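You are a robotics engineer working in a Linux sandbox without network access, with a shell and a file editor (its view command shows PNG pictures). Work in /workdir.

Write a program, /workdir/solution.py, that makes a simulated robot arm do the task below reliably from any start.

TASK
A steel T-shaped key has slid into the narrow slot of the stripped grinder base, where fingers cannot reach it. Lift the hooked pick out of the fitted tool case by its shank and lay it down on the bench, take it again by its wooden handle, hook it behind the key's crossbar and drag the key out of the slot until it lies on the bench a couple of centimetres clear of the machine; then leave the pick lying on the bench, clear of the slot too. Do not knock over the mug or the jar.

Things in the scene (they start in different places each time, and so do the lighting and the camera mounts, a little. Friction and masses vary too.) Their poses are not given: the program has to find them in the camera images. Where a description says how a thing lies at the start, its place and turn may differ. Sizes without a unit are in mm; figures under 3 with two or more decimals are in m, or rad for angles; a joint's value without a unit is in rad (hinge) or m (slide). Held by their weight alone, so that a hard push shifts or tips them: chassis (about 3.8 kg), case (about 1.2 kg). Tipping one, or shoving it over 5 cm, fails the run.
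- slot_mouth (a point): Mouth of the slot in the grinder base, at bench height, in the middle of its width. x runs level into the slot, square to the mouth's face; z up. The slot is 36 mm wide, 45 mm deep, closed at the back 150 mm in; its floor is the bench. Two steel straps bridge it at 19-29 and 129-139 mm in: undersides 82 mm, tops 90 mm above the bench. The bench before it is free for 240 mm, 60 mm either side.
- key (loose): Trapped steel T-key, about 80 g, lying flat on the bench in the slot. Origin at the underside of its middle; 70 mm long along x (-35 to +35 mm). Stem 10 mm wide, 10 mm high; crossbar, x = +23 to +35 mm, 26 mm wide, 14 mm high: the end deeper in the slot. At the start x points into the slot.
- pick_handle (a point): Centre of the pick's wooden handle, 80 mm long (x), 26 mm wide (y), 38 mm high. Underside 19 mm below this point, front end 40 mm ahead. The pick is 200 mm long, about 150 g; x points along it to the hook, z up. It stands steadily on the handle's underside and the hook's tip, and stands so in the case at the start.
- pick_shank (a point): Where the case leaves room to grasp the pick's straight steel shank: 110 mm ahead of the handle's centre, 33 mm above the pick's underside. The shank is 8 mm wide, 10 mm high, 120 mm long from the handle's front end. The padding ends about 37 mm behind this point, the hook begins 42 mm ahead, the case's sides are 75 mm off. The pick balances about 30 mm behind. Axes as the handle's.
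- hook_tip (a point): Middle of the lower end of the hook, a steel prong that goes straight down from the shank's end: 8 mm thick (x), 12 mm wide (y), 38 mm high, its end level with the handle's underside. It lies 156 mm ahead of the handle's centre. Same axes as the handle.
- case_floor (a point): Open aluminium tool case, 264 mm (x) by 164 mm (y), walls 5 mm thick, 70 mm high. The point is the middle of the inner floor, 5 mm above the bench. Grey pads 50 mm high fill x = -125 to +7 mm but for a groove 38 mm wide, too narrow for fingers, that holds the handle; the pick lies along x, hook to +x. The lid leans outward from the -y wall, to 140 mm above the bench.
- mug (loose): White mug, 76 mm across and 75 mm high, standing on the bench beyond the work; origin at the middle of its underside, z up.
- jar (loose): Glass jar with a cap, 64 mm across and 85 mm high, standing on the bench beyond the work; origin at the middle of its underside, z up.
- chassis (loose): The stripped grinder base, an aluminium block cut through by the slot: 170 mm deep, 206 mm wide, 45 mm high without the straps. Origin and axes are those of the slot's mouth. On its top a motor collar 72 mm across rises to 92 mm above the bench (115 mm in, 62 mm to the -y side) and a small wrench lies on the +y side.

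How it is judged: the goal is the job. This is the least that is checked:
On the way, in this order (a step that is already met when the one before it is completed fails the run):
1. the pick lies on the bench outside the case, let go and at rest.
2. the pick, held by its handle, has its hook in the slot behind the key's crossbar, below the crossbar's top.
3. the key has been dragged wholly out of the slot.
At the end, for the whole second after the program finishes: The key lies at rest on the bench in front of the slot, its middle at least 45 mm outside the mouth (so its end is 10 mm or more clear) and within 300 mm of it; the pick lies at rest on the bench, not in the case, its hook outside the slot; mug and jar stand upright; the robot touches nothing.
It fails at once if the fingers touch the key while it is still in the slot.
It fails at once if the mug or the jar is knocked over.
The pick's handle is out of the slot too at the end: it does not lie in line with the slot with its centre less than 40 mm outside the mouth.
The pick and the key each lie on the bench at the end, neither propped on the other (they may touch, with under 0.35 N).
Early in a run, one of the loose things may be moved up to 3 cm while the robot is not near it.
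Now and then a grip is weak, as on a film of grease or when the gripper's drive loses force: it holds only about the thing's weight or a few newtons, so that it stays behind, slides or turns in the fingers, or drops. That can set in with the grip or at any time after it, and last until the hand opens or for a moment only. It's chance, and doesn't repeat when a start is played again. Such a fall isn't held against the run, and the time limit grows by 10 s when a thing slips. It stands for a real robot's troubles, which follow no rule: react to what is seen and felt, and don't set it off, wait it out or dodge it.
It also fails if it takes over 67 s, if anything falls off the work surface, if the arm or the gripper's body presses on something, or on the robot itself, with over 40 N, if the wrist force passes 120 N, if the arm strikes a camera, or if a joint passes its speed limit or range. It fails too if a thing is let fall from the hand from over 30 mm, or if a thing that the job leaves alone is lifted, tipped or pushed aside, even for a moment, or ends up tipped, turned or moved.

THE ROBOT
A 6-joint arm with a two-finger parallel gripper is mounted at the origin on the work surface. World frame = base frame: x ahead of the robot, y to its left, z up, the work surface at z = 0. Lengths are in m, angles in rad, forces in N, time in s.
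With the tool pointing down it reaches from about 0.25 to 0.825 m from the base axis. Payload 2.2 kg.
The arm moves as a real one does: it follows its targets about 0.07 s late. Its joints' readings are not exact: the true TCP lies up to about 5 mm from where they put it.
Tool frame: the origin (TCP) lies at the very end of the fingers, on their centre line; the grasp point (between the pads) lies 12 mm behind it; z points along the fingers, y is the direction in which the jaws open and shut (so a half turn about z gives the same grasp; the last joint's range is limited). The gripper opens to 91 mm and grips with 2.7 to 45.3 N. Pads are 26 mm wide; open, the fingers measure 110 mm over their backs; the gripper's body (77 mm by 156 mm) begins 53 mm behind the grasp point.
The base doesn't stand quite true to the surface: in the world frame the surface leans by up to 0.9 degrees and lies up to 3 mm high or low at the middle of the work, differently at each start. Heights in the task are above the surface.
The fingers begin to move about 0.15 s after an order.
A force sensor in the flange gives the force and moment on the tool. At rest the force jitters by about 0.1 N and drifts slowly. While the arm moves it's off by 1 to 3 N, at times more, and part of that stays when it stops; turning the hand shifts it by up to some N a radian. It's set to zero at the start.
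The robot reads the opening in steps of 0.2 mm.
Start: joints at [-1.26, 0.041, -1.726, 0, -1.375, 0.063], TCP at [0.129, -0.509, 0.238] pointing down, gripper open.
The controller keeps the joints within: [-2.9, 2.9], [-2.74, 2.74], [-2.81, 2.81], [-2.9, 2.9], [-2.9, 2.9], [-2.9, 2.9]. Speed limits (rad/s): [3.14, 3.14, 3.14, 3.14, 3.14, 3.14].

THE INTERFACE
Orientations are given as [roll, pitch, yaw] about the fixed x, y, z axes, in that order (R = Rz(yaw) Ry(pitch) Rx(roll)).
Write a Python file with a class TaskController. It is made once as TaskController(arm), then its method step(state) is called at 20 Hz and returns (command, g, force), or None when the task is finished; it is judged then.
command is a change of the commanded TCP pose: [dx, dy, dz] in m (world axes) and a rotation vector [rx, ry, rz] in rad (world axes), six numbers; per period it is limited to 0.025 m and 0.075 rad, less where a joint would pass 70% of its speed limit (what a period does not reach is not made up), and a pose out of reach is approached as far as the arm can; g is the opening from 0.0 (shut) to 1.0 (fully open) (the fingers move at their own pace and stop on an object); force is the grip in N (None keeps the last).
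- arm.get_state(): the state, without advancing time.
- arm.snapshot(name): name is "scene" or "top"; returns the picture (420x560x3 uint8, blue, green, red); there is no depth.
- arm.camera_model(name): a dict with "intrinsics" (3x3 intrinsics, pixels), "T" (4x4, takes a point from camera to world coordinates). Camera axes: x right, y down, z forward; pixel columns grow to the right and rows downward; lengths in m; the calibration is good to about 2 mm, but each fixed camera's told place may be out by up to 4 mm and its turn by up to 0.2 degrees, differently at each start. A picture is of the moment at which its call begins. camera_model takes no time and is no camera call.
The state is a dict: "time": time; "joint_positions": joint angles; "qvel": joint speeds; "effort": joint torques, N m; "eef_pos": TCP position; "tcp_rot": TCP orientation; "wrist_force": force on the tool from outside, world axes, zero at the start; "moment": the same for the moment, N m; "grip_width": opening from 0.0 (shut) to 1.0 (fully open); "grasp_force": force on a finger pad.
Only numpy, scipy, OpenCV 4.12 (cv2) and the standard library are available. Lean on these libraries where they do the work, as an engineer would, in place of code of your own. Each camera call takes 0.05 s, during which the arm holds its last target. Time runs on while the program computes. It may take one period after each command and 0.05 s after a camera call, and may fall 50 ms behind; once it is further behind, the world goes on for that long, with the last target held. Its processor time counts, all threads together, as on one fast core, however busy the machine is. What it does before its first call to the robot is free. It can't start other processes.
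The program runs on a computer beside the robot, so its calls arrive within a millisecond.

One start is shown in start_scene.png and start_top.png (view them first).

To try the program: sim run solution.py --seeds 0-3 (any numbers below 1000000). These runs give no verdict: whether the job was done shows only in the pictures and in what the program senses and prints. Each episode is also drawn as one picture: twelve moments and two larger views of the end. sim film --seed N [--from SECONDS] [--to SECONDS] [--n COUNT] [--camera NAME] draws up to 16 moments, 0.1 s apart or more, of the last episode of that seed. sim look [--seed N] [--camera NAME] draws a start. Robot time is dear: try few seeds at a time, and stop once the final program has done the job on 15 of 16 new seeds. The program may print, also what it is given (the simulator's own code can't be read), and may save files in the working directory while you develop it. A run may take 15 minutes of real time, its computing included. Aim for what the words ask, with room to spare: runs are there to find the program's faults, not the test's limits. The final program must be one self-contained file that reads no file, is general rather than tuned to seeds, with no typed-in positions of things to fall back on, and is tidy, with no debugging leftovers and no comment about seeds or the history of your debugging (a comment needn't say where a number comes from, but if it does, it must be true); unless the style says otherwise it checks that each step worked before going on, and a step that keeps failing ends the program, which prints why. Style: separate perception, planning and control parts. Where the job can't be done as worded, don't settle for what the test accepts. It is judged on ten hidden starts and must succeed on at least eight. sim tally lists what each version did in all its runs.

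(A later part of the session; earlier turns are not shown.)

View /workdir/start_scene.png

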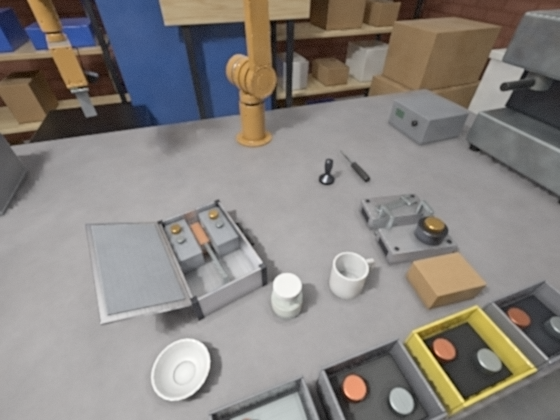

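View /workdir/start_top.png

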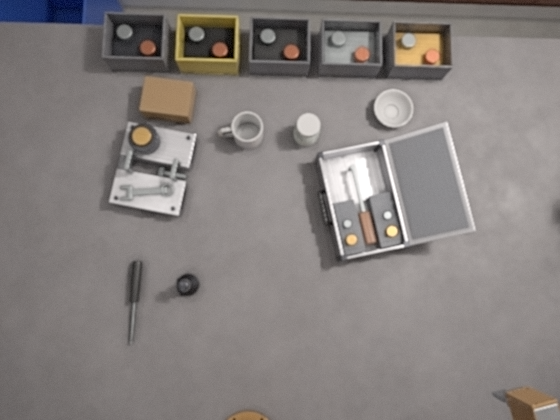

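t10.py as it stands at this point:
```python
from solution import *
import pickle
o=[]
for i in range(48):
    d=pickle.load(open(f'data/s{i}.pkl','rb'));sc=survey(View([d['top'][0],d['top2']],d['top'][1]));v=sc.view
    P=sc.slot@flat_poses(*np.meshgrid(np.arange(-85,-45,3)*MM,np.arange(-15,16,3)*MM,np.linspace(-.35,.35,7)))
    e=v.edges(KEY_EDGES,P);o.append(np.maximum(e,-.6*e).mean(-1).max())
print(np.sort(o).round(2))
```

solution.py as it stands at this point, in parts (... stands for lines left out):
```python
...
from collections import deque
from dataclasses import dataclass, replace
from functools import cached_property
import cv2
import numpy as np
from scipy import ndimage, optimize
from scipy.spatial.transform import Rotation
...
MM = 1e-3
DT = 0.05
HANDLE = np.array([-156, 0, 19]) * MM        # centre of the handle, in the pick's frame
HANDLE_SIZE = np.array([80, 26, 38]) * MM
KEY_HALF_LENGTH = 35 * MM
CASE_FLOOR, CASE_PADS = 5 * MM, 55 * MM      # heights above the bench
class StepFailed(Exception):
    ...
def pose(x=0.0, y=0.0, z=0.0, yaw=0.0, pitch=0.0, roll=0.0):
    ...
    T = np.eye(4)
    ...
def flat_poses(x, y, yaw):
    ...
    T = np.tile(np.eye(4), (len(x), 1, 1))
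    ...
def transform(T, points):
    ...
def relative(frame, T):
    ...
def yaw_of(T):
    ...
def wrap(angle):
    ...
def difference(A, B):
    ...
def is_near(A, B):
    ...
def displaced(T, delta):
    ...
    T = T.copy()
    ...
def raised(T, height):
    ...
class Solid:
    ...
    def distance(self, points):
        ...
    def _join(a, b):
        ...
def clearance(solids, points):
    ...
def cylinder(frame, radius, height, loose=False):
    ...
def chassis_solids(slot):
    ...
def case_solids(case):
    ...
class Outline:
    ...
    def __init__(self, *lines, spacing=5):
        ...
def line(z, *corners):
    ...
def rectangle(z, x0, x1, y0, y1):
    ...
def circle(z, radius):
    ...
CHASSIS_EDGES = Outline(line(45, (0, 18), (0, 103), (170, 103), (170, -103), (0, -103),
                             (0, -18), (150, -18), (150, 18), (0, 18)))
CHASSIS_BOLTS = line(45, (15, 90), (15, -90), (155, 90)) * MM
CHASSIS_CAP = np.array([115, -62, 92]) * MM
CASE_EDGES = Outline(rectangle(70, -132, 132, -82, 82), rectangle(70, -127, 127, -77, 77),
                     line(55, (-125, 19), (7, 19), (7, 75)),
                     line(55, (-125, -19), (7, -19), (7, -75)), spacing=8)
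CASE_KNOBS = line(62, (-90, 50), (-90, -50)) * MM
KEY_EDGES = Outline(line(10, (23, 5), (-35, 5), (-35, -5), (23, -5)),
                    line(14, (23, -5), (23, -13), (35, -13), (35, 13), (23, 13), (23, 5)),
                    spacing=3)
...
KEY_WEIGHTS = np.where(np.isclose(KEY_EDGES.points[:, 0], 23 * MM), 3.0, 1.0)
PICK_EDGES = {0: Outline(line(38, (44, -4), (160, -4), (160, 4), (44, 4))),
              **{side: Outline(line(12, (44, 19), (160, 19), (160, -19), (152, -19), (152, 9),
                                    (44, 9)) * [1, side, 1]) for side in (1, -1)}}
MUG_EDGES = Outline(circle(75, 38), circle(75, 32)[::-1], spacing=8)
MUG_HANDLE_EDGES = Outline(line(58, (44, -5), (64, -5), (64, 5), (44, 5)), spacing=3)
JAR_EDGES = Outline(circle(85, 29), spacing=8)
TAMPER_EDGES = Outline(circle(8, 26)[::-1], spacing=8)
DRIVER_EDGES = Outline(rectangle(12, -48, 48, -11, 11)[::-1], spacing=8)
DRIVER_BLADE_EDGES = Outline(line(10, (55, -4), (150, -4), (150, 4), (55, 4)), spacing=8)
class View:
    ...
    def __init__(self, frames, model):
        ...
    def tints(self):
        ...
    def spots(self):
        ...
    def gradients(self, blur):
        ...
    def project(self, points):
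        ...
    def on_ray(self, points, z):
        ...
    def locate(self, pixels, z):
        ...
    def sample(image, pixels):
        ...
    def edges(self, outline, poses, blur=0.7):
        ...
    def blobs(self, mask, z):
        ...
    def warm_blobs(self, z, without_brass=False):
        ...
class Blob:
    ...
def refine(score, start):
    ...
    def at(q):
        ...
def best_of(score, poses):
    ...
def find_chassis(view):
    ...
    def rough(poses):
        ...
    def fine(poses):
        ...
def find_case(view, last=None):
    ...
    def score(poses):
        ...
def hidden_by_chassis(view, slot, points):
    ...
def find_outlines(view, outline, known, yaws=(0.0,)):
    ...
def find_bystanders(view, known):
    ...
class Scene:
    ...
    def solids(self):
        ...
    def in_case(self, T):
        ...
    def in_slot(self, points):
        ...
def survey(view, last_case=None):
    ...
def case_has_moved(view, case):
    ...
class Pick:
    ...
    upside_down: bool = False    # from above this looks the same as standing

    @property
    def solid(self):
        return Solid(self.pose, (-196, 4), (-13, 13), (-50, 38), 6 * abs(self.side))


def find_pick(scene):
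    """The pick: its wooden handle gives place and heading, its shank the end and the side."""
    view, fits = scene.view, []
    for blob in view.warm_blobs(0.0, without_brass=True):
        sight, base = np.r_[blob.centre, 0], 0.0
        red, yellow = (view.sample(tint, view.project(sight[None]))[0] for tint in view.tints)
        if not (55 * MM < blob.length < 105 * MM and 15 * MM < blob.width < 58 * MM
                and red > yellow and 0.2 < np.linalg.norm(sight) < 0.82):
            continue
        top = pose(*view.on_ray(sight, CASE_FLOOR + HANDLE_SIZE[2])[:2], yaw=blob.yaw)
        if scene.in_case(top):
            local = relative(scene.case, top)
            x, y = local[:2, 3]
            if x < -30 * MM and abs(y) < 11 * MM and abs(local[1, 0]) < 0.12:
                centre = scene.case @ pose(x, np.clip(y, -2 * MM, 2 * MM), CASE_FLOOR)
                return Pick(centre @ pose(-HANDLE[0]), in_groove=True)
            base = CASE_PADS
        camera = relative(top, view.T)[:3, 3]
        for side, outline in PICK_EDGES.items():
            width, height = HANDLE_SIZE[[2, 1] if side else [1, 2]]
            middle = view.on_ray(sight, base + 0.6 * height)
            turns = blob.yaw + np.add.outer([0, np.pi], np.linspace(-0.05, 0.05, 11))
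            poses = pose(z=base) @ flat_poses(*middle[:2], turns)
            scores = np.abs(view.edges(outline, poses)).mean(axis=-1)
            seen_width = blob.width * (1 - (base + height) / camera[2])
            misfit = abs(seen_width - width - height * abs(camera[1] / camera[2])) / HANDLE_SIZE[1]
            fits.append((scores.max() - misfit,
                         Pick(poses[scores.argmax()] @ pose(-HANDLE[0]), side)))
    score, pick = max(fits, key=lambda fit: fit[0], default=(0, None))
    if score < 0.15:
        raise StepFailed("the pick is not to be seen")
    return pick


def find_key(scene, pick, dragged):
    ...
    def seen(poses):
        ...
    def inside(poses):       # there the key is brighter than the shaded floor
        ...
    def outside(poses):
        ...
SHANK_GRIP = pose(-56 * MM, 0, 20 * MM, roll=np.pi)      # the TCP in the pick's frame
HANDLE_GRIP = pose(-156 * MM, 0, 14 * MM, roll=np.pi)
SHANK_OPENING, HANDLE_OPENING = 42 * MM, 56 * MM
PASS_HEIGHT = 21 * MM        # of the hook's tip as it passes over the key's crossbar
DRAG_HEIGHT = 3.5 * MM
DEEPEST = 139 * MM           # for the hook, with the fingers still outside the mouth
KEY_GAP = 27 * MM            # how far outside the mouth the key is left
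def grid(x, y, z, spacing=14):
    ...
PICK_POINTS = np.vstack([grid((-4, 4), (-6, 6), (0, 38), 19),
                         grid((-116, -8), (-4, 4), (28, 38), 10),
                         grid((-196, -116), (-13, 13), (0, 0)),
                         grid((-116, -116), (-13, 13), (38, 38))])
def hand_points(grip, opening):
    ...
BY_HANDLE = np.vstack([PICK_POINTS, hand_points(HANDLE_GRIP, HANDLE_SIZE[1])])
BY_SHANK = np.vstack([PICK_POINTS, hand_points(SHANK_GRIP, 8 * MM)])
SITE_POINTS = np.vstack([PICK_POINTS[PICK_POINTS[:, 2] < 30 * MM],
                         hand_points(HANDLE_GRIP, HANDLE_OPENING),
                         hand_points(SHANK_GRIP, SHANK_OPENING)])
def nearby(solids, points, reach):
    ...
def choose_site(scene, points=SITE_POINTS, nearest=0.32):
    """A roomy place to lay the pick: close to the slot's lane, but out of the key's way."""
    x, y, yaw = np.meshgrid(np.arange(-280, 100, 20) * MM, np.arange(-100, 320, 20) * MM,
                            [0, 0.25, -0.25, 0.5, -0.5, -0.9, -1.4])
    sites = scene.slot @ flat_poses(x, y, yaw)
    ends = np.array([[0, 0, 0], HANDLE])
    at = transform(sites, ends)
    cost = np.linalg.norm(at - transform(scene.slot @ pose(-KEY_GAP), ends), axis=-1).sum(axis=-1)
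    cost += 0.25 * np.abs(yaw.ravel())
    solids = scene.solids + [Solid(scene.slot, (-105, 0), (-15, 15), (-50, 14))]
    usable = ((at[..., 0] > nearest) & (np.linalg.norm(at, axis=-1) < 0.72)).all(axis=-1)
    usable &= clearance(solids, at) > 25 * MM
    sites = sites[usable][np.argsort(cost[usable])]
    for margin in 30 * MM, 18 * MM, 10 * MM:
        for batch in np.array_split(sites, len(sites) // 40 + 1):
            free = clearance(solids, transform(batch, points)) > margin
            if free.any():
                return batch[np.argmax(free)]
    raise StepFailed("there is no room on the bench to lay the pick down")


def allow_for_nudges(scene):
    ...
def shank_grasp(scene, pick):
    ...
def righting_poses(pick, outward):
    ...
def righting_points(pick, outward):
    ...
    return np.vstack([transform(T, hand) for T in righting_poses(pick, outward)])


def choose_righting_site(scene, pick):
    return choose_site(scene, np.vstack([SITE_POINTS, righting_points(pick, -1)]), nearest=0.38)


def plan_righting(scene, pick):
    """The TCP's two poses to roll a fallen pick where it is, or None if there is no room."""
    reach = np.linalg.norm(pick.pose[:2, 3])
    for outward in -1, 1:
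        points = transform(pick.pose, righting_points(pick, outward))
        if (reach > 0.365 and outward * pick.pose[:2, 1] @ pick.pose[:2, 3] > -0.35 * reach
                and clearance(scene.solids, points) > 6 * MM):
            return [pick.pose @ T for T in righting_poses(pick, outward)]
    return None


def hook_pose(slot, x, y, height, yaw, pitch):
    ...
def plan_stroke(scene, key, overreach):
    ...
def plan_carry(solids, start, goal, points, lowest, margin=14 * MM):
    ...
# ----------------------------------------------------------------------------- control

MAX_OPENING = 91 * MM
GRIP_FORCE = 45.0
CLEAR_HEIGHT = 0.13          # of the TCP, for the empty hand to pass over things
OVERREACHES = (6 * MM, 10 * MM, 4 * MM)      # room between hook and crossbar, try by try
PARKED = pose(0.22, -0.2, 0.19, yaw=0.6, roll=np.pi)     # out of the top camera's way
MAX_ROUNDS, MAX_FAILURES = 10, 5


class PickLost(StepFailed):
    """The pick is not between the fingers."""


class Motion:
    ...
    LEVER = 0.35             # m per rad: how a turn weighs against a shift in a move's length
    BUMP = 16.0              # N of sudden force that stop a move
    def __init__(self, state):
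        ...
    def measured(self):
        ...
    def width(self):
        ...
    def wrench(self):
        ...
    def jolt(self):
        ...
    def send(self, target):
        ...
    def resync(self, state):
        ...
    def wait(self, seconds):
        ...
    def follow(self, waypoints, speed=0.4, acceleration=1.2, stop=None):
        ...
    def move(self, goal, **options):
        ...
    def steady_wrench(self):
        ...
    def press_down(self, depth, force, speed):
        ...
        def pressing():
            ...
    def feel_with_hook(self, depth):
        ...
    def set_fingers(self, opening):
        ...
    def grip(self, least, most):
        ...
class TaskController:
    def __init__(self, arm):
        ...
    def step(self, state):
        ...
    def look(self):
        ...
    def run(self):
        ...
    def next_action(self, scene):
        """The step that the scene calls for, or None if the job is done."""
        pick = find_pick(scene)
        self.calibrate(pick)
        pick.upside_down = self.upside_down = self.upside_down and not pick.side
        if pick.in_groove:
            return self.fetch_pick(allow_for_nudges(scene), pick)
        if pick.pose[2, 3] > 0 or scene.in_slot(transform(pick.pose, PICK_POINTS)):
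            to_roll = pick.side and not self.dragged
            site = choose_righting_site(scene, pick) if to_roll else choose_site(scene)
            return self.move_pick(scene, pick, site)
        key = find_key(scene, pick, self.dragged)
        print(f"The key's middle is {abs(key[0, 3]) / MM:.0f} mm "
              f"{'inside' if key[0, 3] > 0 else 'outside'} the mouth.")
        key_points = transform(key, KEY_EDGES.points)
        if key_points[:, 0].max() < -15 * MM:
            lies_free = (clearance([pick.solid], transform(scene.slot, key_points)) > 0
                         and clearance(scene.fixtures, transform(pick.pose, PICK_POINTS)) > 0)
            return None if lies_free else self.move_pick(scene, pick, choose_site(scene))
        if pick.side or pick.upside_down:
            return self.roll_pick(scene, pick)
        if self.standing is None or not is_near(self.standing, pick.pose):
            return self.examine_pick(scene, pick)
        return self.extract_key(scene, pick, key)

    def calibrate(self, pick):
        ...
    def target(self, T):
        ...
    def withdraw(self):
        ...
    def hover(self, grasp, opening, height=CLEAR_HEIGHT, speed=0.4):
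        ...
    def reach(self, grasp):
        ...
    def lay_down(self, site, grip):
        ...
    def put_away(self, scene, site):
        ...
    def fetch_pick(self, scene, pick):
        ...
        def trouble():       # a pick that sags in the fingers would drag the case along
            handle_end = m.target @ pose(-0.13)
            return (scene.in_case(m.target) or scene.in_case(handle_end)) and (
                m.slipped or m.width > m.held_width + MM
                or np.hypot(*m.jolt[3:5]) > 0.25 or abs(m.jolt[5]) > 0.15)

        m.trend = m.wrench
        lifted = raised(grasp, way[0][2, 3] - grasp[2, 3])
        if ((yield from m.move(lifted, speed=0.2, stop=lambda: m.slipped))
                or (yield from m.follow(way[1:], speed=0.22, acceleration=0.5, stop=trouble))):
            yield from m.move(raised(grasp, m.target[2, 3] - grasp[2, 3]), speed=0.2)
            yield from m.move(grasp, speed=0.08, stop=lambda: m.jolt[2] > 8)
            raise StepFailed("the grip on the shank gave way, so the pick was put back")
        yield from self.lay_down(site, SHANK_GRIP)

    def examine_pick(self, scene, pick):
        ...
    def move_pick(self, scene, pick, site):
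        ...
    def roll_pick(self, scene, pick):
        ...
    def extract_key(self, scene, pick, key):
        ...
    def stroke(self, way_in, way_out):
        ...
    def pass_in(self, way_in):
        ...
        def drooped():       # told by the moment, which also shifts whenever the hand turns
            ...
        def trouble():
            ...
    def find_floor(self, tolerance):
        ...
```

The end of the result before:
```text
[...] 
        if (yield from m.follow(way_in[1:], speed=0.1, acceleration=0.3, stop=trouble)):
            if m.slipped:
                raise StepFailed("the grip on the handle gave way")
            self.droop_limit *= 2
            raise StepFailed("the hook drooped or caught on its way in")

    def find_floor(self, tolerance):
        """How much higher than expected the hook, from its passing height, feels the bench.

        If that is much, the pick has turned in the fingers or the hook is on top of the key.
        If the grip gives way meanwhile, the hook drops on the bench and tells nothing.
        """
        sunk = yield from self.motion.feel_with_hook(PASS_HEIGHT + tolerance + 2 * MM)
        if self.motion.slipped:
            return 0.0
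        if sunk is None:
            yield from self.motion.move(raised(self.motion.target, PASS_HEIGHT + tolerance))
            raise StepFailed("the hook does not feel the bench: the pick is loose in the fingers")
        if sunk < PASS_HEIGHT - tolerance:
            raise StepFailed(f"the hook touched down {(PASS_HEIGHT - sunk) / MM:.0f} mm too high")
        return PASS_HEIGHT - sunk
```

```bash
cd /workdir && sim film --seed 107 --from 3.5 --to 10 --n 12 --camera scene; ls -t pics | head -3; ls data | head -80
```

```text
picture: /workdir/pics/part_5_107.png
part_5_107.png
film_93_107.png
film_93_106.png
ch.pkl
pp.pkl
run_11a640.pkl
run_32029c.pkl
run_4a788e.pkl
run_4d8e9f.pkl
run_713cc4.pkl
run_81704b.pkl
run_938866.pkl
run_93bf15.pkl
run_a9627a.pkl
run_b3d52d.pkl
run_b88010.pkl
run_c2be78.pkl
s0.pkl
s1.pkl
s10.pkl
s11.pkl
s12.pkl
s13.pkl
s14.pkl
s15.pkl
s16.pkl
s17.pkl
s18.pkl
s19.pkl
s2.pkl
s20.pkl
s21.pkl
s22.pkl
s23.pkl
s24.pkl
s25.pkl
s26.pkl
s27.pkl
s28.pkl
s29.pkl
s3.pkl
s30.pkl
s31.pkl
s32.pkl
s33.pkl
s34.pkl
s35.pkl
s36.pkl
s37.pkl
s38.pkl
s39.pkl
s4.pkl
s40.pkl
s41.pkl
s42.pkl
s43.pkl
s44.pkl
s45.pkl
s46.pkl
s47.pkl
s5.pkl
s6.pkl
s7.pkl
s8.pkl
s9.pkl
```

View /workdir/pics/part_5_107.png

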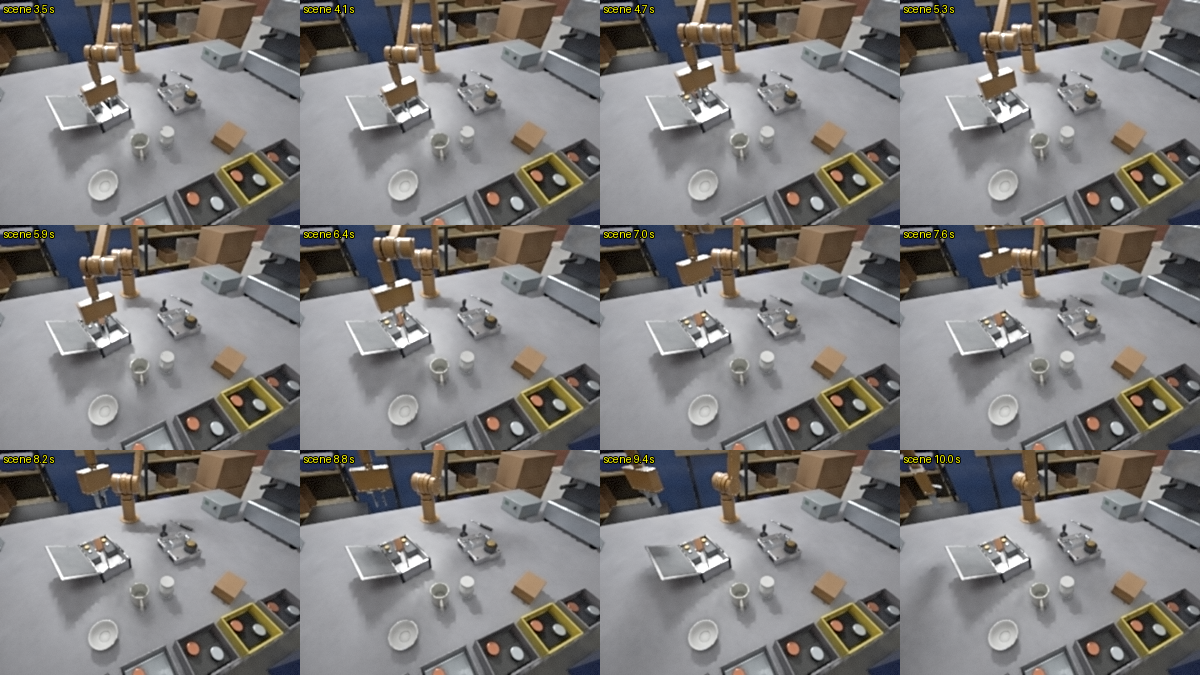

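```bash
cd /workdir && sim film --seed 107 --from 4.3 --to 7.6 --n 12 --camera top;  sim film --seed 107 --from 12 --to 12.1 --n 1 --camera top; sim tally | tail -20
```

```text
picture: /workdir/pics/part_6_107.png
picture: /workdir/pics/part_7_107.png
version 1, probe.py: 48 runs, on seeds 0-47; peak wrist force 0 N, highest fall 0 mm, largest shift of a thing to be left alone 0 mm
version 2, dev.py: 2 runs, on seeds 0-1; peak wrist force 16 N, highest fall 0 mm, largest shift of a thing to be left alone 0 mm
version 3, dev.py: 10 runs, on seeds 2-11; peak wrist force 18 N, highest fall 0 mm, largest shift of a thing to be left alone 42 mm
version 4, devf.py: 7 runs, on seeds 0,2-5,7-8; peak wrist force 20 N, highest fall 14 mm, largest shift of a thing to be left alone 1 mm
version 5, devw.py: 4 runs, on seeds 0,3,9,11; peak wrist force 16 N, highest fall 0 mm, largest shift of a thing to be left alone 0 mm
version 6, devf.py: 5 runs, on seeds 0,2-5; peak wrist force 122 N, highest fall 4 mm, largest shift of a thing to be left alone 19 mm
version 7, devf.py: 5 runs, on seeds 0,2-5; peak wrist force 20 N, highest fall 12 mm, largest shift of a thing to be left alone 3 mm
version 8, devf.py: 4 runs, on seeds 0,2,4,7; peak wrist force 31 N, highest fall 28 mm, largest shift of a thing to be left alone 0 mm
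version 9, solution.py as it stands: 8 runs, on seeds 100-107; peak wrist force 19 N, highest fall 1 mm, largest shift of a thing to be left alone 0 mm
```

```bash
cd /workdir && python3 -c "
import cv2
a=cv2.imread('pics/part_7_107.png');print(a.shape)
b=cv2.imread('pics/part_6_107.png');print(b.shape)
"
```

View /workdir/pics/part_6_107.png

View /workdir/pics/part_7_107.png

```text
(450, 1200, 3)
(675, 1200, 3)
```

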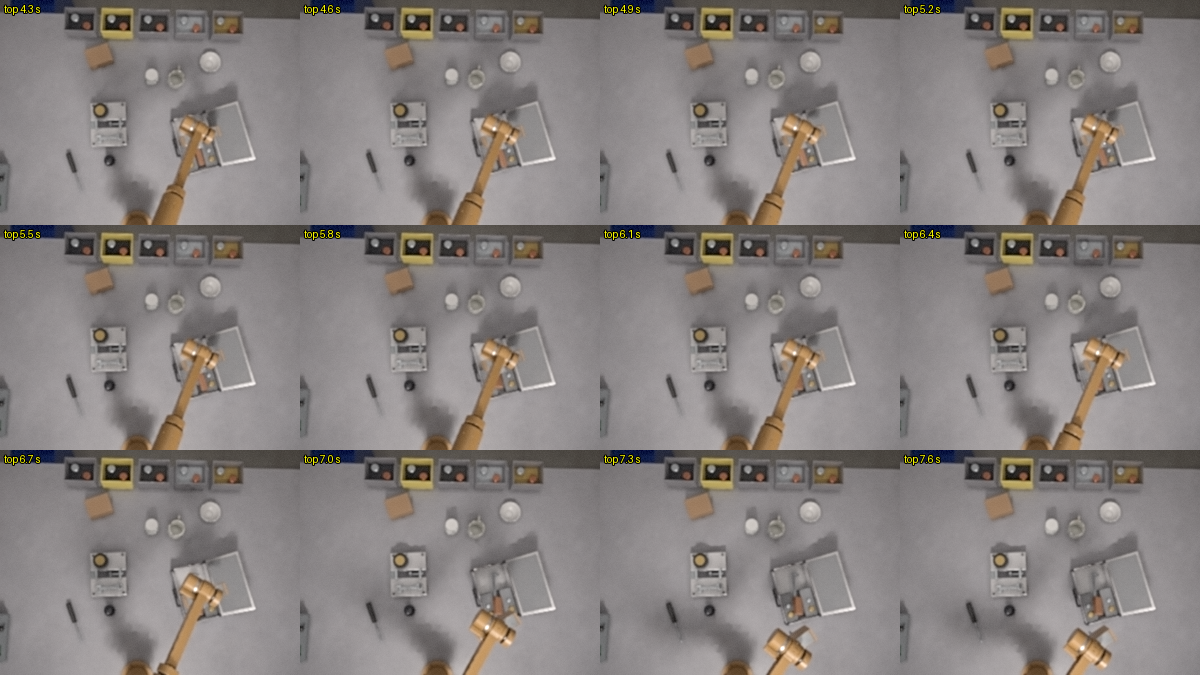

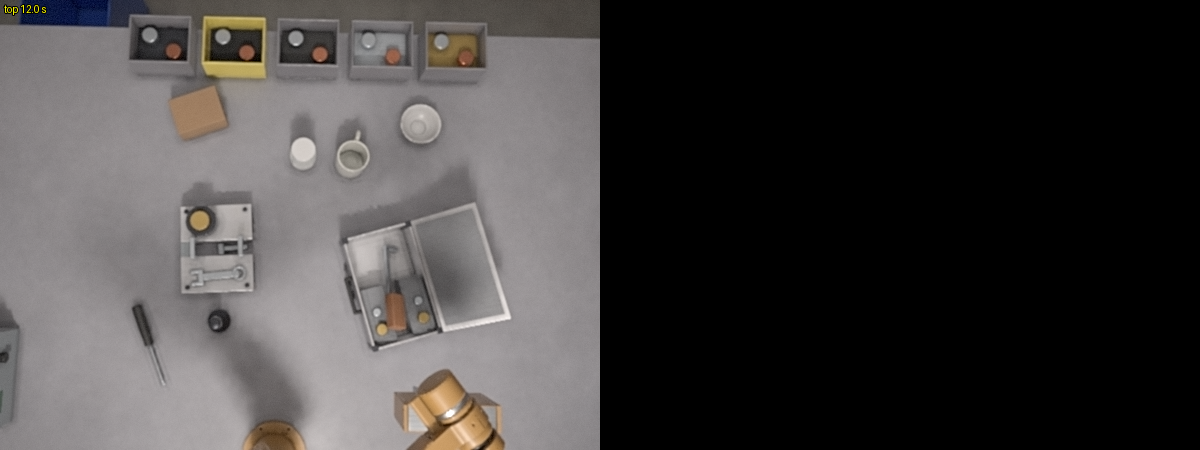

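```bash
cd /workdir && cat > zoomfilm.py <<'E'
import subprocess,sys,cv2,numpy as np,re
seed,cam=sys.argv[1],sys.argv[2]
x0,y0,x1,y1=map(int,sys.argv[3:7]); ts=[float(t) for t in sys.argv[7:]]
tiles=[]
for t in ts:
    o=subprocess.run(f"sim film --seed {seed} --from {t} --to {t+0.1} --n 1 --camera {cam}",shell=True,capture_output=True,text=True).stdout
    im=cv2.imread(re.search(r'/\S+png',o).group(0))[y0:y1,x0:x1]
    im=cv2.resize(im,(400,int(400*(y1-y0)/(x1-x0))),interpolation=cv2.INTER_CUBIC)
    cv2.putText(im,str(t),(5,20),0,0.7,(0,255,255),2); tiles.append(im)
while len(tiles)%4: tiles.append(tiles[-1]*0)
cv2.imwrite('a.png',np.vstack([np.hstack(tiles[i:i+4]) for i in range(0,len(tiles),4)]))
E
python3 zoomfilm.py 107 scene 150 150 290 280 4.2 4.4 4.6 4.8 5.0 5.2 5.4 5.6 5.8 6.0 6.3 6.8
```

View /workdir/a.png

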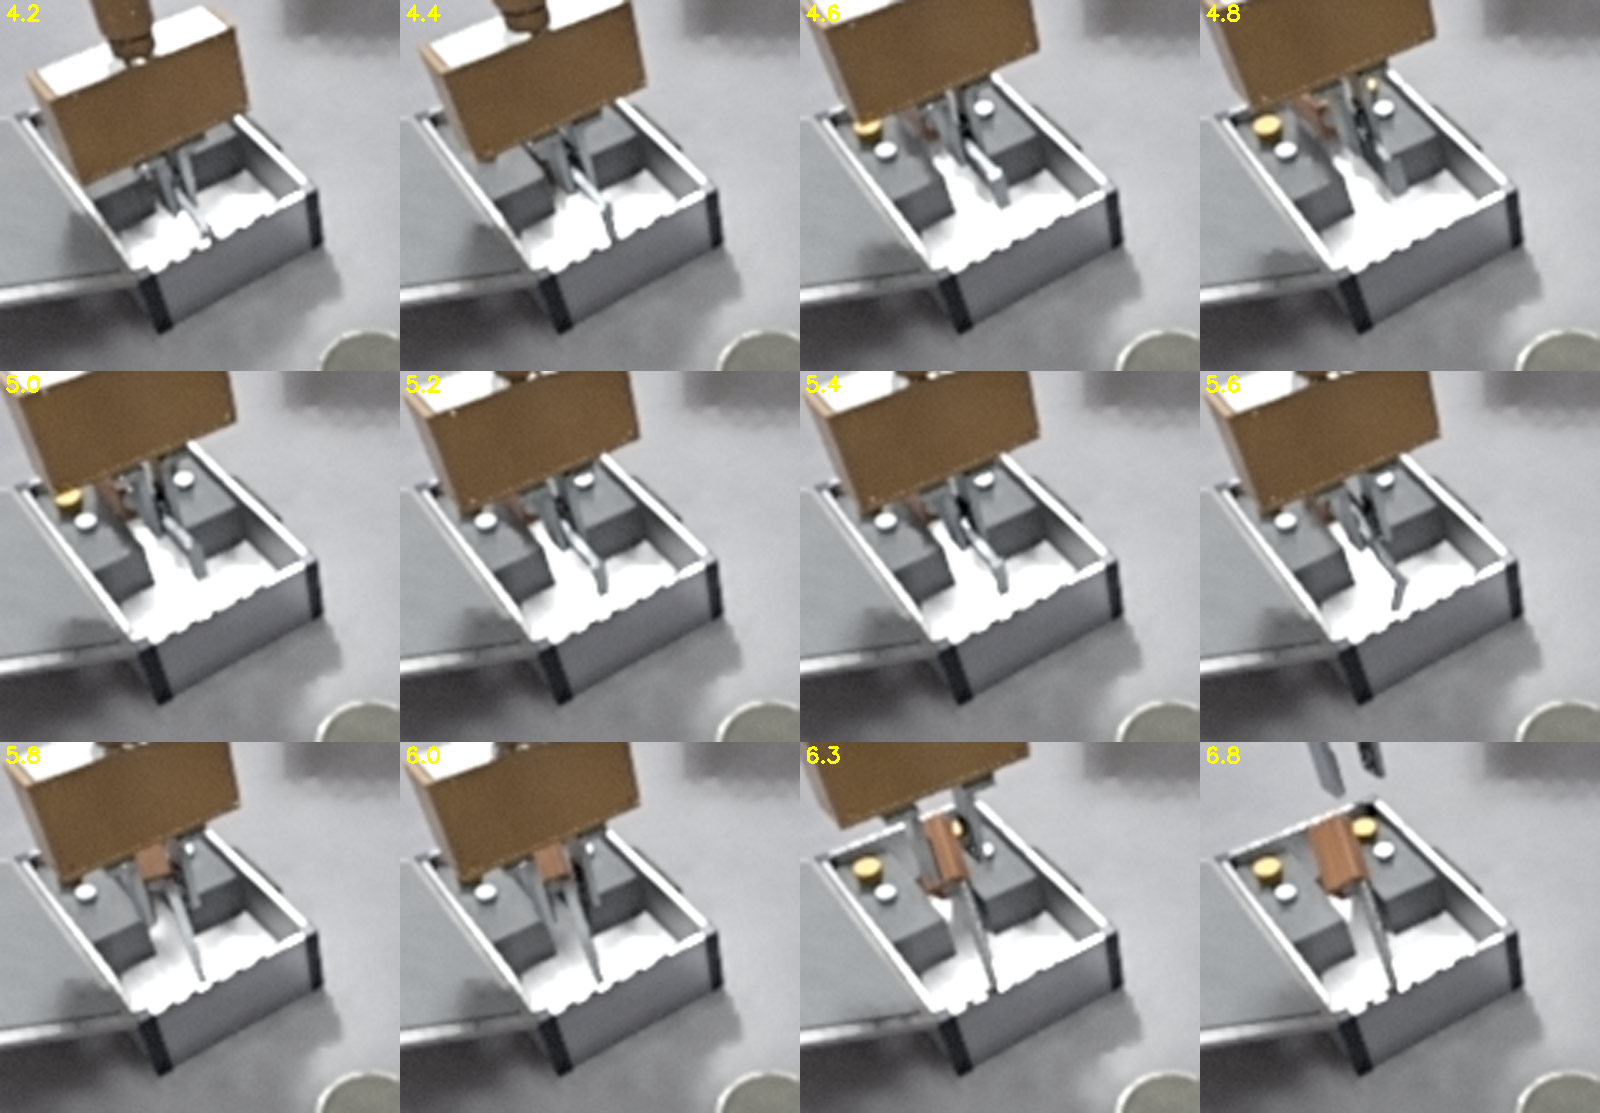

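```bash
cd /workdir && cp solution.py v9.py && python3 - <<'E'
s=open('solution.py').read()
def rep(a,b):
    global s
    assert s.count(a)==1,a
    s=s.replace(a,b)
rep('''            poses = pose(z=base) @ flat_poses(*middle[:2], turns)
''','''            poses = pose(z=base) @ flat_poses(*middle[:2], turns)
            if base:
                well = Solid(scene.case, (7, 127), (-77, 77), (0, 140))
                poses[clearance([well], transform(poses, -HANDLE[None] * [1, 1, 0])) < 0] @= PROPPED
''')
rep('''def find_pick(scene):''','''# How the handle tips when it rests on the case's pads and the hook on the case's floor.
PROPPED = pose(-7 * MM, 0, 12 * MM, pitch=0.37)


def find_pick(scene):''')
rep('''            yield from m.move(raised(grasp, m.target[2, 3] - grasp[2, 3]), speed=0.2)
            yield from m.move(grasp, speed=0.08, stop=lambda: m.jolt[2] > 8)
            raise StepFailed("the grip on the shank gave way, so the pick was put back")
        yield from self.lay_down(site, SHANK_GRIP)
''','''            yield from self.put_back(grasp)
            raise StepFailed("the grip on the shank gave way, so the pick was put back")
        yield from self.lay_down(site, SHANK_GRIP)

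    def put_back(self, grasp):
        """Lower the pick into its groove, trying to either side if its handle lands on a pad."""
        m = self.motion
        height, pads = m.target[2, 3] - grasp[2, 3], CASE_PADS - CASE_FLOOR
        for aside in (0, 6 * MM, -6 * MM) if height > pads - 10 * MM else ():
            seat = grasp @ pose(y=aside)
            yield from m.move(raised(seat, height), speed=0.2)
            height = pads + 6 * MM
            yield from m.move(raised(seat, height), speed=0.1)
            rest = yield from m.steady_wrench()
            if not (yield from m.move(raised(seat, pads - 16 * MM), speed=0.04,
                                      stop=lambda: np.hypot(*(m.wrench - rest)[3:5]) > 0.17)):
                grasp = seat
                break
            yield from m.move(raised(seat, height), speed=0.1)
        yield from m.move(raised(grasp, m.target[2, 3] - grasp[2, 3]), speed=0.2)
        yield from m.move(grasp, speed=0.08, stop=lambda: m.jolt[2] > 8)
''')
open('solution.py','w').write(s)
E
cat > rs.py <<'E'
import pickle,time,numpy as np,solution as S,sys
none=0;T=[]
for i in range(48):
    d=pickle.load(open(f'data/s{i}.pkl','rb'))
    v=S.View([d['top'][0]],d['top'][1]); sc=S.survey(v)
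    out=[]
    for side in 1,-1:
        t=time.process_time()
        try:
            site=S.choose_righting_site(sc,S.Pick(np.eye(4),side))
            ok=S.plan_righting(sc,S.Pick(site,side)) is not None
            r=S.relative(sc.slot,site)
            out.append(f"{r[0,3]*1e3:5.0f} {r[1,3]*1e3:5.0f} {S.yaw_of(r):5.2f} w({site[0,3]:.2f},{site[1,3]:.2f},{S.yaw_of(site):.2f}) {ok}")
            none+=not ok
        except S.StepFailed: out.append('NONE'); none+=1
        T.append(time.process_time()-t)
    print(i,out)
print(none,max(T))
E
python3 rs.py; python3 -c "import numpy; print(numpy.__version__)"
```

```text
0 [' -160   -60 -0.25 w(0.47,-0.08,1.01) True', ' -120   -80  0.25 w(0.50,-0.04,1.51) True']
1 [' -100   140  0.00 w(0.47,0.17,1.74) True', ' -100   120  0.00 w(0.49,0.17,1.74) True']
2 [' -180  -100 -0.90 w(0.57,-0.08,0.40) True', ' -180   -20 -0.25 w(0.49,-0.06,1.05) True']
3 ['NONE', ' -200   -40  0.50 w(0.57,-0.17,1.83) True']
4 [' -220    40  0.00 w(0.47,0.03,1.28) True', ' -220    20  0.00 w(0.49,0.03,1.28) True']
5 ['  -80   160 -0.25 w(0.46,0.11,1.14) True', '  -80   120 -0.50 w(0.49,0.10,0.89) True']
6 [' -100   100 -0.00 w(0.46,0.13,1.45) True', ' -100   100 -0.00 w(0.46,0.13,1.45) True']
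7 [' -200   -20 -0.25 w(0.45,0.09,1.12) True', ' -180   -20  0.25 w(0.46,0.11,1.62) True']
8 ['  -80   120 -0.25 w(0.42,-0.01,1.40) True', '  -80   100 -0.25 w(0.44,-0.00,1.40) True']
9 [' -140   120 -0.00 w(0.50,-0.01,1.65) True', ' -140   100 -0.00 w(0.52,-0.01,1.65) True']
10 ['  -40   260 -0.00 w(0.42,0.03,1.33) True', '  -60   240 -0.00 w(0.43,0.01,1.33) True']
11 [' -140  -100  0.00 w(0.46,0.06,1.27) True', ' -120  -100 -0.25 w(0.46,0.08,1.02) True']
12 [' -200    60 -0.25 w(0.52,0.05,1.09) True', ' -200    40 -0.25 w(0.54,0.05,1.09) True']
13 [' -160   -60  0.00 w(0.54,-0.00,1.39) True', ' -120   -60 -0.25 w(0.55,0.04,1.14) True']
14 [' -200    20  0.00 w(0.48,0.03,1.70) True', ' -200     0  0.00 w(0.50,0.03,1.70) True']
15 [' -100   140  0.00 w(0.43,0.10,1.28) True', ' -100   120  0.00 w(0.45,0.09,1.28) True']
16 [' -100   100 -0.00 w(0.45,0.11,1.43) True', ' -120   100 -0.00 w(0.44,0.09,1.43) True']
17 [' -100   100 -0.00 w(0.42,-0.01,1.44) True', ' -100   100 -0.00 w(0.42,-0.01,1.44) True']
18 [' -180     0 -0.00 w(0.55,0.03,1.30) True', ' -180   -20 -0.00 w(0.57,0.02,1.30) True']
19 [' -120   100  0.00 w(0.45,0.00,1.28) True', ' -100   100  0.00 w(0.46,0.02,1.28) True']
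20 [' -120   120  0.00 w(0.42,-0.01,1.52) True', ' -120   100  0.00 w(0.44,-0.01,1.52) True']
21 [' -100   140  0.00 w(0.44,0.04,1.29) True', ' -100   140  0.00 w(0.44,0.04,1.29) True']
22 ['  -80   140 -0.25 w(0.47,-0.06,1.34) True', '  -60   220  0.25 w(0.39,-0.04,1.84) True']
23 [' -160   -20 -0.25 w(0.48,0.11,1.06) True', ' -100   -60 -0.00 w(0.54,0.15,1.31) True']
24 [' -160   -80 -1.40 w(0.56,-0.00,0.12) True', ' -140   100  0.25 w(0.38,0.03,1.77) True']
25 ['  -80   120 -0.25 w(0.49,-0.07,1.19) True', '  -60   220  0.25 w(0.39,-0.04,1.69) True']
26 ['NONE', 'NONE']
27 ['NONE', 'NONE']
28 [' -100   100  0.00 w(0.49,0.16,1.27) True', ' -100   100  0.00 w(0.49,0.16,1.27) True']
29 ['  -40   220  0.50 w(0.41,0.04,1.89) True', '  -20   220  0.00 w(0.41,0.06,1.39) True']
30 [' -100   -60 -0.00 w(0.52,0.02,1.56) True', ' -160   -40 -0.90 w(0.50,-0.04,0.66) True']
31 [' -160   160 -0.00 w(0.46,0.04,1.50) True', ' -160   140 -0.00 w(0.48,0.04,1.50) True']
32 [' -120   -80  0.25 w(0.49,0.11,1.67) True', ' -120   -80  0.00 w(0.49,0.11,1.42) True']
33 [' -100   120  0.00 w(0.45,0.00,1.38) True', ' -120   120  0.00 w(0.45,-0.02,1.38) True']
34 [' -100   100  0.00 w(0.42,0.00,1.59) True', ' -100   100  0.00 w(0.42,0.00,1.59) True']
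35 [' -180    80  0.50 w(0.58,-0.09,2.24) True', '  -20   240  0.50 w(0.39,0.04,2.24) True']
36 [' -140   -60 -0.00 w(0.52,0.10,1.46) True', ' -120   -80 -0.00 w(0.55,0.12,1.46) True']
37 [' -140    -0 -1.40 w(0.55,-0.05,0.21) True', ' -160     0 -1.40 w(0.55,-0.07,0.21) True']
38 [' -120   120  0.00 w(0.43,-0.04,1.58) True', ' -120   100  0.00 w(0.45,-0.04,1.58) True']
39 [' -180    80 -0.50 w(0.52,0.04,0.91) True', ' -140   100  0.25 w(0.51,0.08,1.66) True']
40 [' -100   120  0.00 w(0.45,0.04,1.28) True', ' -100   120  0.00 w(0.45,0.04,1.28) True']
41 [' -100   120 -0.00 w(0.38,-0.03,1.69) True', ' -100   120 -0.00 w(0.38,-0.03,1.69) True']
42 ['NONE', 'NONE']
43 [' -120   180  0.00 w(0.43,0.04,1.69) True', ' -140   100  0.25 w(0.52,0.03,1.94) True']
44 ['NONE', '  -80   -80  0.00 w(0.56,-0.02,1.76) True']
45 [' -120   120  0.00 w(0.48,0.02,1.67) True', ' -120   100  0.00 w(0.50,0.02,1.67) True']
46 [' -120   140  0.00 w(0.49,0.05,1.57) True', ' -120   120  0.00 w(0.51,0.05,1.57) True']
47 [' -100   -60  0.00 w(0.62,0.07,1.30) True', ' -120   100  0.00 w(0.46,0.09,1.30) True']
8 0.15929087900000005
2.3.5
```

```bash
cd /workdir && cp solution.py t.py && sed -i 's/np.arange(-280, 100, 20) \* MM, np.arange(-100, 320, 20) \* MM/np.arange(-280, 260, 20) * MM, np.arange(-100, 320, 20) * MM/; s/\[0, 0.25, -0.25, 0.5, -0.5, -0.9, -1.4\]/[0, 0.25, -0.25, 0.5, -0.5, -0.9, -1.15, -1.4, -1.7]/' t.py && sed 's/solution as S/t as S/' rs.py > rs2.py && python3 rs2.py | egrep '^(3|26|27|42|44|[0-9]+ [0-9]\.)[ 0-9]' | egrep '^(3|26|27|42|44) |^[0-9]+ [0-9]\.'; python3 - <<'E'
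import pickle,cv2,numpy as np
ims=[pickle.load(open(f'/workdir/data/s{i}.pkl','rb'))['top'][0] for i in (3,26,27,42)]
cv2.imwrite('/workdir/a.png',np.vstack([np.hstack(ims[:2]),np.hstack(ims[2:])]))
E
```

View /workdir/a.png

```text
3 ['NONE', ' -200   -40  0.50 w(0.57,-0.17,1.83) True']
26 ['NONE', 'NONE']
27 ['  240   220  0.25 w(0.42,0.30,1.67) True', '  240   220  0.25 w(0.42,0.30,1.67) True']
42 ['  240   220  0.25 w(0.39,0.36,1.85) True', '  240   220  0.25 w(0.39,0.36,1.85) True']
44 ['NONE', '  -80   -80  0.00 w(0.56,-0.02,1.76) True']
4 0.25008422399999963
```

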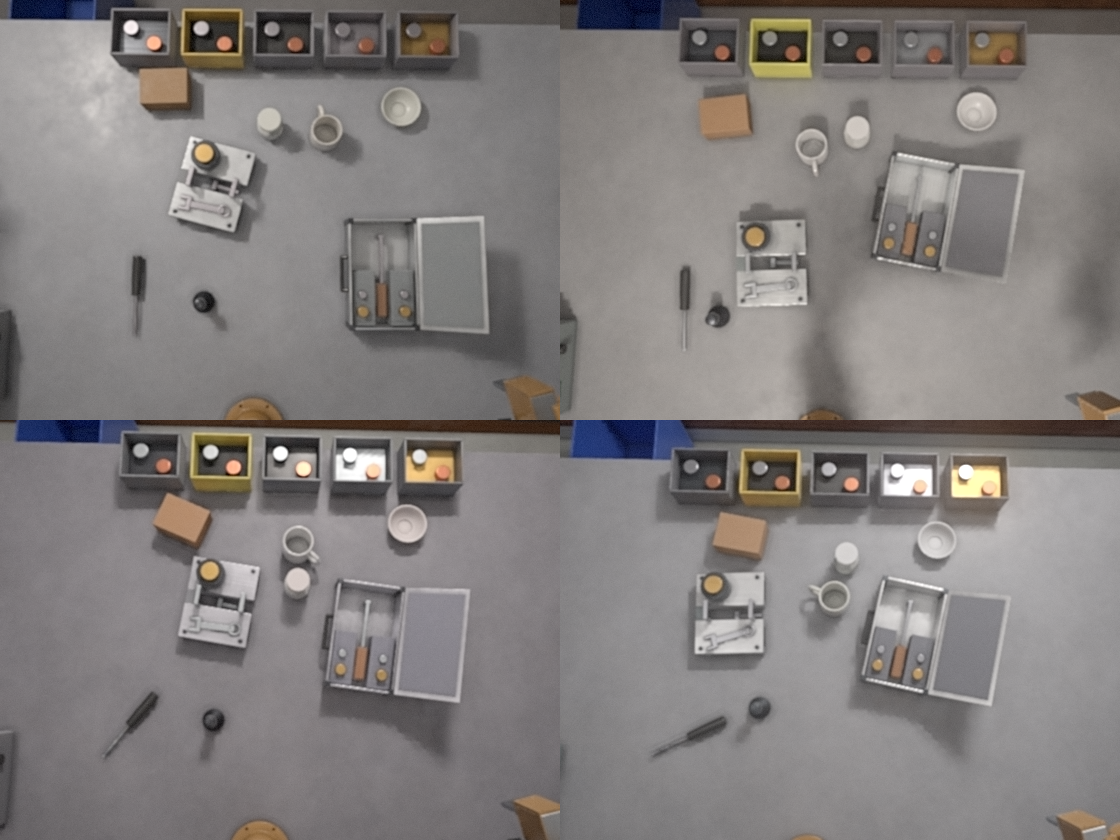

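```bash
cd /workdir && cp t.py solution.py && python3 - <<'E'
s=open('solution.py').read()
def rep(a,b):
    global s
    assert s.count(a)==1,a
    s=s.replace(a,b)
rep('''def plan_righting(scene, pick):''','''def choose_rescue_site(scene, pick):
    """A site with room to roll the pick upright if there is such a one, else any site."""
    try:
        return choose_righting_site(scene, pick)
    except StepFailed:
        return choose_site(scene)


def plan_righting(scene, pick):''')
rep("site = choose_righting_site(scene, pick) if to_roll","site = choose_rescue_site(scene, pick) if to_roll")
rep("MAX_ROUNDS, MAX_FAILURES = 10, 5","MAX_ROUNDS, MAX_FAILURES = 12, 6")
open('solution.py','w').write(s)
E
cat fault.py; cat tail.py; sim run --help
```

```text

_Log = TaskController
class TaskController(_Log):
    def note(s, name):
        if name.split()[0] in ('gripped','entry','in'): s.notes.append((s.motion.state['time'],name,None,None)); print('%.2f'%s.motion.state['time'],name)
        else: super().note(name)
    def step(s, st):
        kind,mark,nth,delay=FAULTS[s.h]
        ts=[n[0] for n in s.notes if n[1].split()[0]==mark]
        on=len(ts)>nth and st['time']>ts[nth]+delay and not getattr(s,'over',False)
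        if on and kind=='weak': st=dict(st,grasp_force=45.)
        r=super().step(st)
        if on and r is not None:
            if not hasattr(s,'t0'): s.t0=st['time']; print('FAULT',kind,s.t0)
            if kind=='drop':
                s.over=st['time']>s.t0+.3; return r[0],(s.motion.held_width or 0)/.091+.08,r[2]
            s.over=r[1]>0; return r[0],r[1],2.7
        return r
    def lay_down(s, site, grip):
        if FAULTS[s.h][0]=='topple' and not hasattr(s,'tp'):
            s.tp=1; m=s.motion
            yield from m.move(s.target(raised(site,.012)@pose(roll=FAULTS[s.h][3])@grip))
            yield from m.set_fingers(.04); return
        yield from super().lay_down(site, grip)


import pickle, hashlib
_Base = TaskController
class TaskController(_Base):
    def __init__(s, arm):
        super().__init__(arm); s.log=[]; s.notes=[]; s.views=[]
        s.h=hashlib.md5(np.asarray(arm.camera_model('top')['T']).tobytes()).hexdigest()[:6]
    def look(s, camera='top', frames=2):
        v=super().look(camera, frames); s.views.append((s.motion.state['time'],camera,v.image.astype('f2'),dict(T=v.T,intrinsics=v.K),s.motion.measured)); return v
    def note(s, name):
        s.notes.append((s.motion.state['time'],name,{c:(s.arm.snapshot(c),s.arm.camera_model(c)) for c in('top','scene')},s.motion.measured))
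        print('%.2f'%s.motion.state['time'],name,'w %.1f'%(s.motion.width*1e3),np.round(s.motion.wrench,3))
    def step(s, st):
        try: r=super().step(st)
        except Exception:
            import traceback; traceback.print_exc(); r=None
        s.log.append((st,s.motion.target.copy()))
        if r is None:
            pickle.dump(dict(log=s.log,notes=s.notes,views=s.views),open(f'/workdir/data/run_{s.h}.pkl','wb')); print('saved',s.h)
        return r
usage: sim run [-h] [--seeds SEEDS] [--film] program

positional arguments:
  program

options:
  -h, --help     show this help message and exit
  --seeds SEEDS
  --film
```

```bash
cd /workdir && cat > inj.py <<'E'

_Base = TaskController
_rp = righting_poses
class TaskController(_Base):
    def next_action(s, scene):
        p=find_pick(scene)
        a=super().next_action(scene)
        print('%.1f'%s.motion.state['time'], a and a.__name__, 'side',p.side,'groove',p.in_groove, np.round(p.pose[:3,3],3), 'pitch %.2f'%-p.pose[2,0])
        return a
    def step(s, st):
        m=s.motion
        if KIND in('late','prop') and m and m.held_width and not hasattr(s,'did') and st['eef_pos'][2]>.1:
            s.did=1; m.slipped=True; print('FAULT',st['time'])
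        return super().step(st)
    def put_back(s, grasp):
        m=s.motion
        if KIND=='prop' and not hasattr(s,'pb'):
            s.pb=1; g=grasp@pose(y=ARG)
            yield from m.move(raised(g, m.target[2, 3] - g[2, 3]), speed=0.2)
            yield from m.move(g, speed=0.08, stop=lambda: m.jolt[2] > 8); return
        yield from super().put_back(grasp)
        print('%.1f'%m.state['time'],'put back at',np.round(relative(grasp,m.target)[:3,3]*1e3,1))
    def lay_down(s, site, grip):
        if KIND in('topple','flip') and not hasattr(s,'tp'):
            s.tp=1; m=s.motion
            yield from m.move(s.target(raised(site,.012)@pose(roll=ARG)@grip))
            yield from m.set_fingers(.04); return
        yield from super().lay_down(site, grip)
E
mk(){ (cat solution.py; echo "KIND,ARG='$1',$2"; cat inj.py) > devf.py; }
mk late 0; sim run devf.py --seeds 107; mk prop 0; sim run devf.py --seeds 107; mk prop -0.012;  sim run devf.py --seeds 101
```

```text
seed 107: ran (41.33 s, 1.68 s of it while the program computed)
  peaks (forces smoothed over 0.04 s; joint_speed as a share of its limit): {'wrist_N': 15.36, 'joint_speed': 0.39}
  printed:
    0.0 fetch_pick side 0 groove True [ 0.482 -0.244  0.005] pitch -0.00
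    FAULT 4.7583
    6.6 put back at [0. 0. 0.]
    At 6.6 s: the grip on the shank gave way, so the pick was put back.
    8.7 fetch_pick side 0 groove True [ 0.482 -0.247  0.005] pitch -0.00
    The key's middle is 51 mm inside the mouth.
    19.6 extract_key side 0 groove False [0.321 0.059 0.   ] pitch -0.00
    The key's middle is 62 mm outside the mouth.
    39.5 None side 0 groove False [0.545 0.021 0.   ] pitch -0.00
    Done: the key is out of the slot and the pick lies on the bench.
seed 107 drawn, picture: /workdir/pics/film_94_107.png
1 run
seed 107: ran (26.12 s, 3.52 s of it while the program computed)
  peaks (forces smoothed over 0.04 s; joint_speed as a share of its limit): {'wrist_N': 16.38, 'joint_speed': 0.44}
  printed:
    0.0 fetch_pick side 0 groove True [ 0.482 -0.244  0.005] pitch -0.00
    FAULT 4.75
    At 5.5 s: the grip on the shank gave way, so the pick was put back.
    7.4 move_pick side -1 groove False [ 0.475 -0.253  0.011] pitch 0.36
    The key's middle is 51 mm inside the mouth.
    18.0 roll_pick side 1 groove False [0.328 0.07  0.   ] pitch -0.00
    At 18.6 s: there is no room on the bench to lay the pick down.
    The key's middle is 51 mm inside the mouth.
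    19.4 roll_pick side 1 groove False [0.328 0.07  0.   ] pitch -0.00
    At 19.9 s: there is no room on the bench to lay the pick down.
    The key's middle is 51 mm inside the mouth.
    20.7 roll_pick side 1 groove False [0.328 0.07  0.   ] pitch -0.00
    At 21.3 s: there is no room on the bench to lay the pick down.
    The key's middle is 51 mm inside the mouth.
    22.1 roll_pick side 1 groove False [0.328 0.07  0.   ] pitch -0.00
    At 22.7 s: there is no room on the bench to lay the pick down.
    The key's middle is 51 mm inside the mouth.
    23.4 roll_pick side 1 groove False [0.328 0.07  0.   ] pitch -0.00
    At 24.0 s: there is no room on the bench to lay the pick down.
    Giving up: the steps keep failing.
seed 107 drawn, picture: /workdir/pics/film_95_107.png
1 run
seed 101: ran (53.65 s, 2.6 s of it while the program computed)
  peaks (forces smoothed over 0.04 s; joint_speed as a share of its limit): {'wrist_N': 18.63, 'joint_speed': 0.52}
  printed:
    0.0 fetch_pick side 0 groove True [ 0.477 -0.332  0.005] pitch -0.00
    FAULT 4.4583
    At 5.3 s: the grip on the shank gave way, so the pick was put back.
    7.3 move_pick side -1 groove False [ 0.465 -0.299  0.011] pitch 0.36
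    At 10.4 s: the fingers closed on nothing.
    12.5 move_pick side -1 groove False [ 0.465 -0.304  0.011] pitch 0.36
    At 15.7 s: the fingers closed on nothing.
    17.8 move_pick side -1 groove False [ 0.465 -0.309  0.011] pitch 0.36
    At 21.0 s: the fingers closed on nothing.
    23.0 fetch_pick side 0 groove True [ 0.48  -0.326  0.005] pitch -0.00
    The key's middle is 46 mm inside the mouth.
    34.4 extract_key side 0 groove False [0.428 0.1   0.   ] pitch -0.00
    The key's middle is 63 mm outside the mouth.
    51.8 None side 0 groove False [0.543 0.121 0.   ] pitch -0.00
    Done: the key is out of the slot and the pick lies on the bench.
seed 101 drawn, picture: /workdir/pics/film_96_101.png
1 run
```

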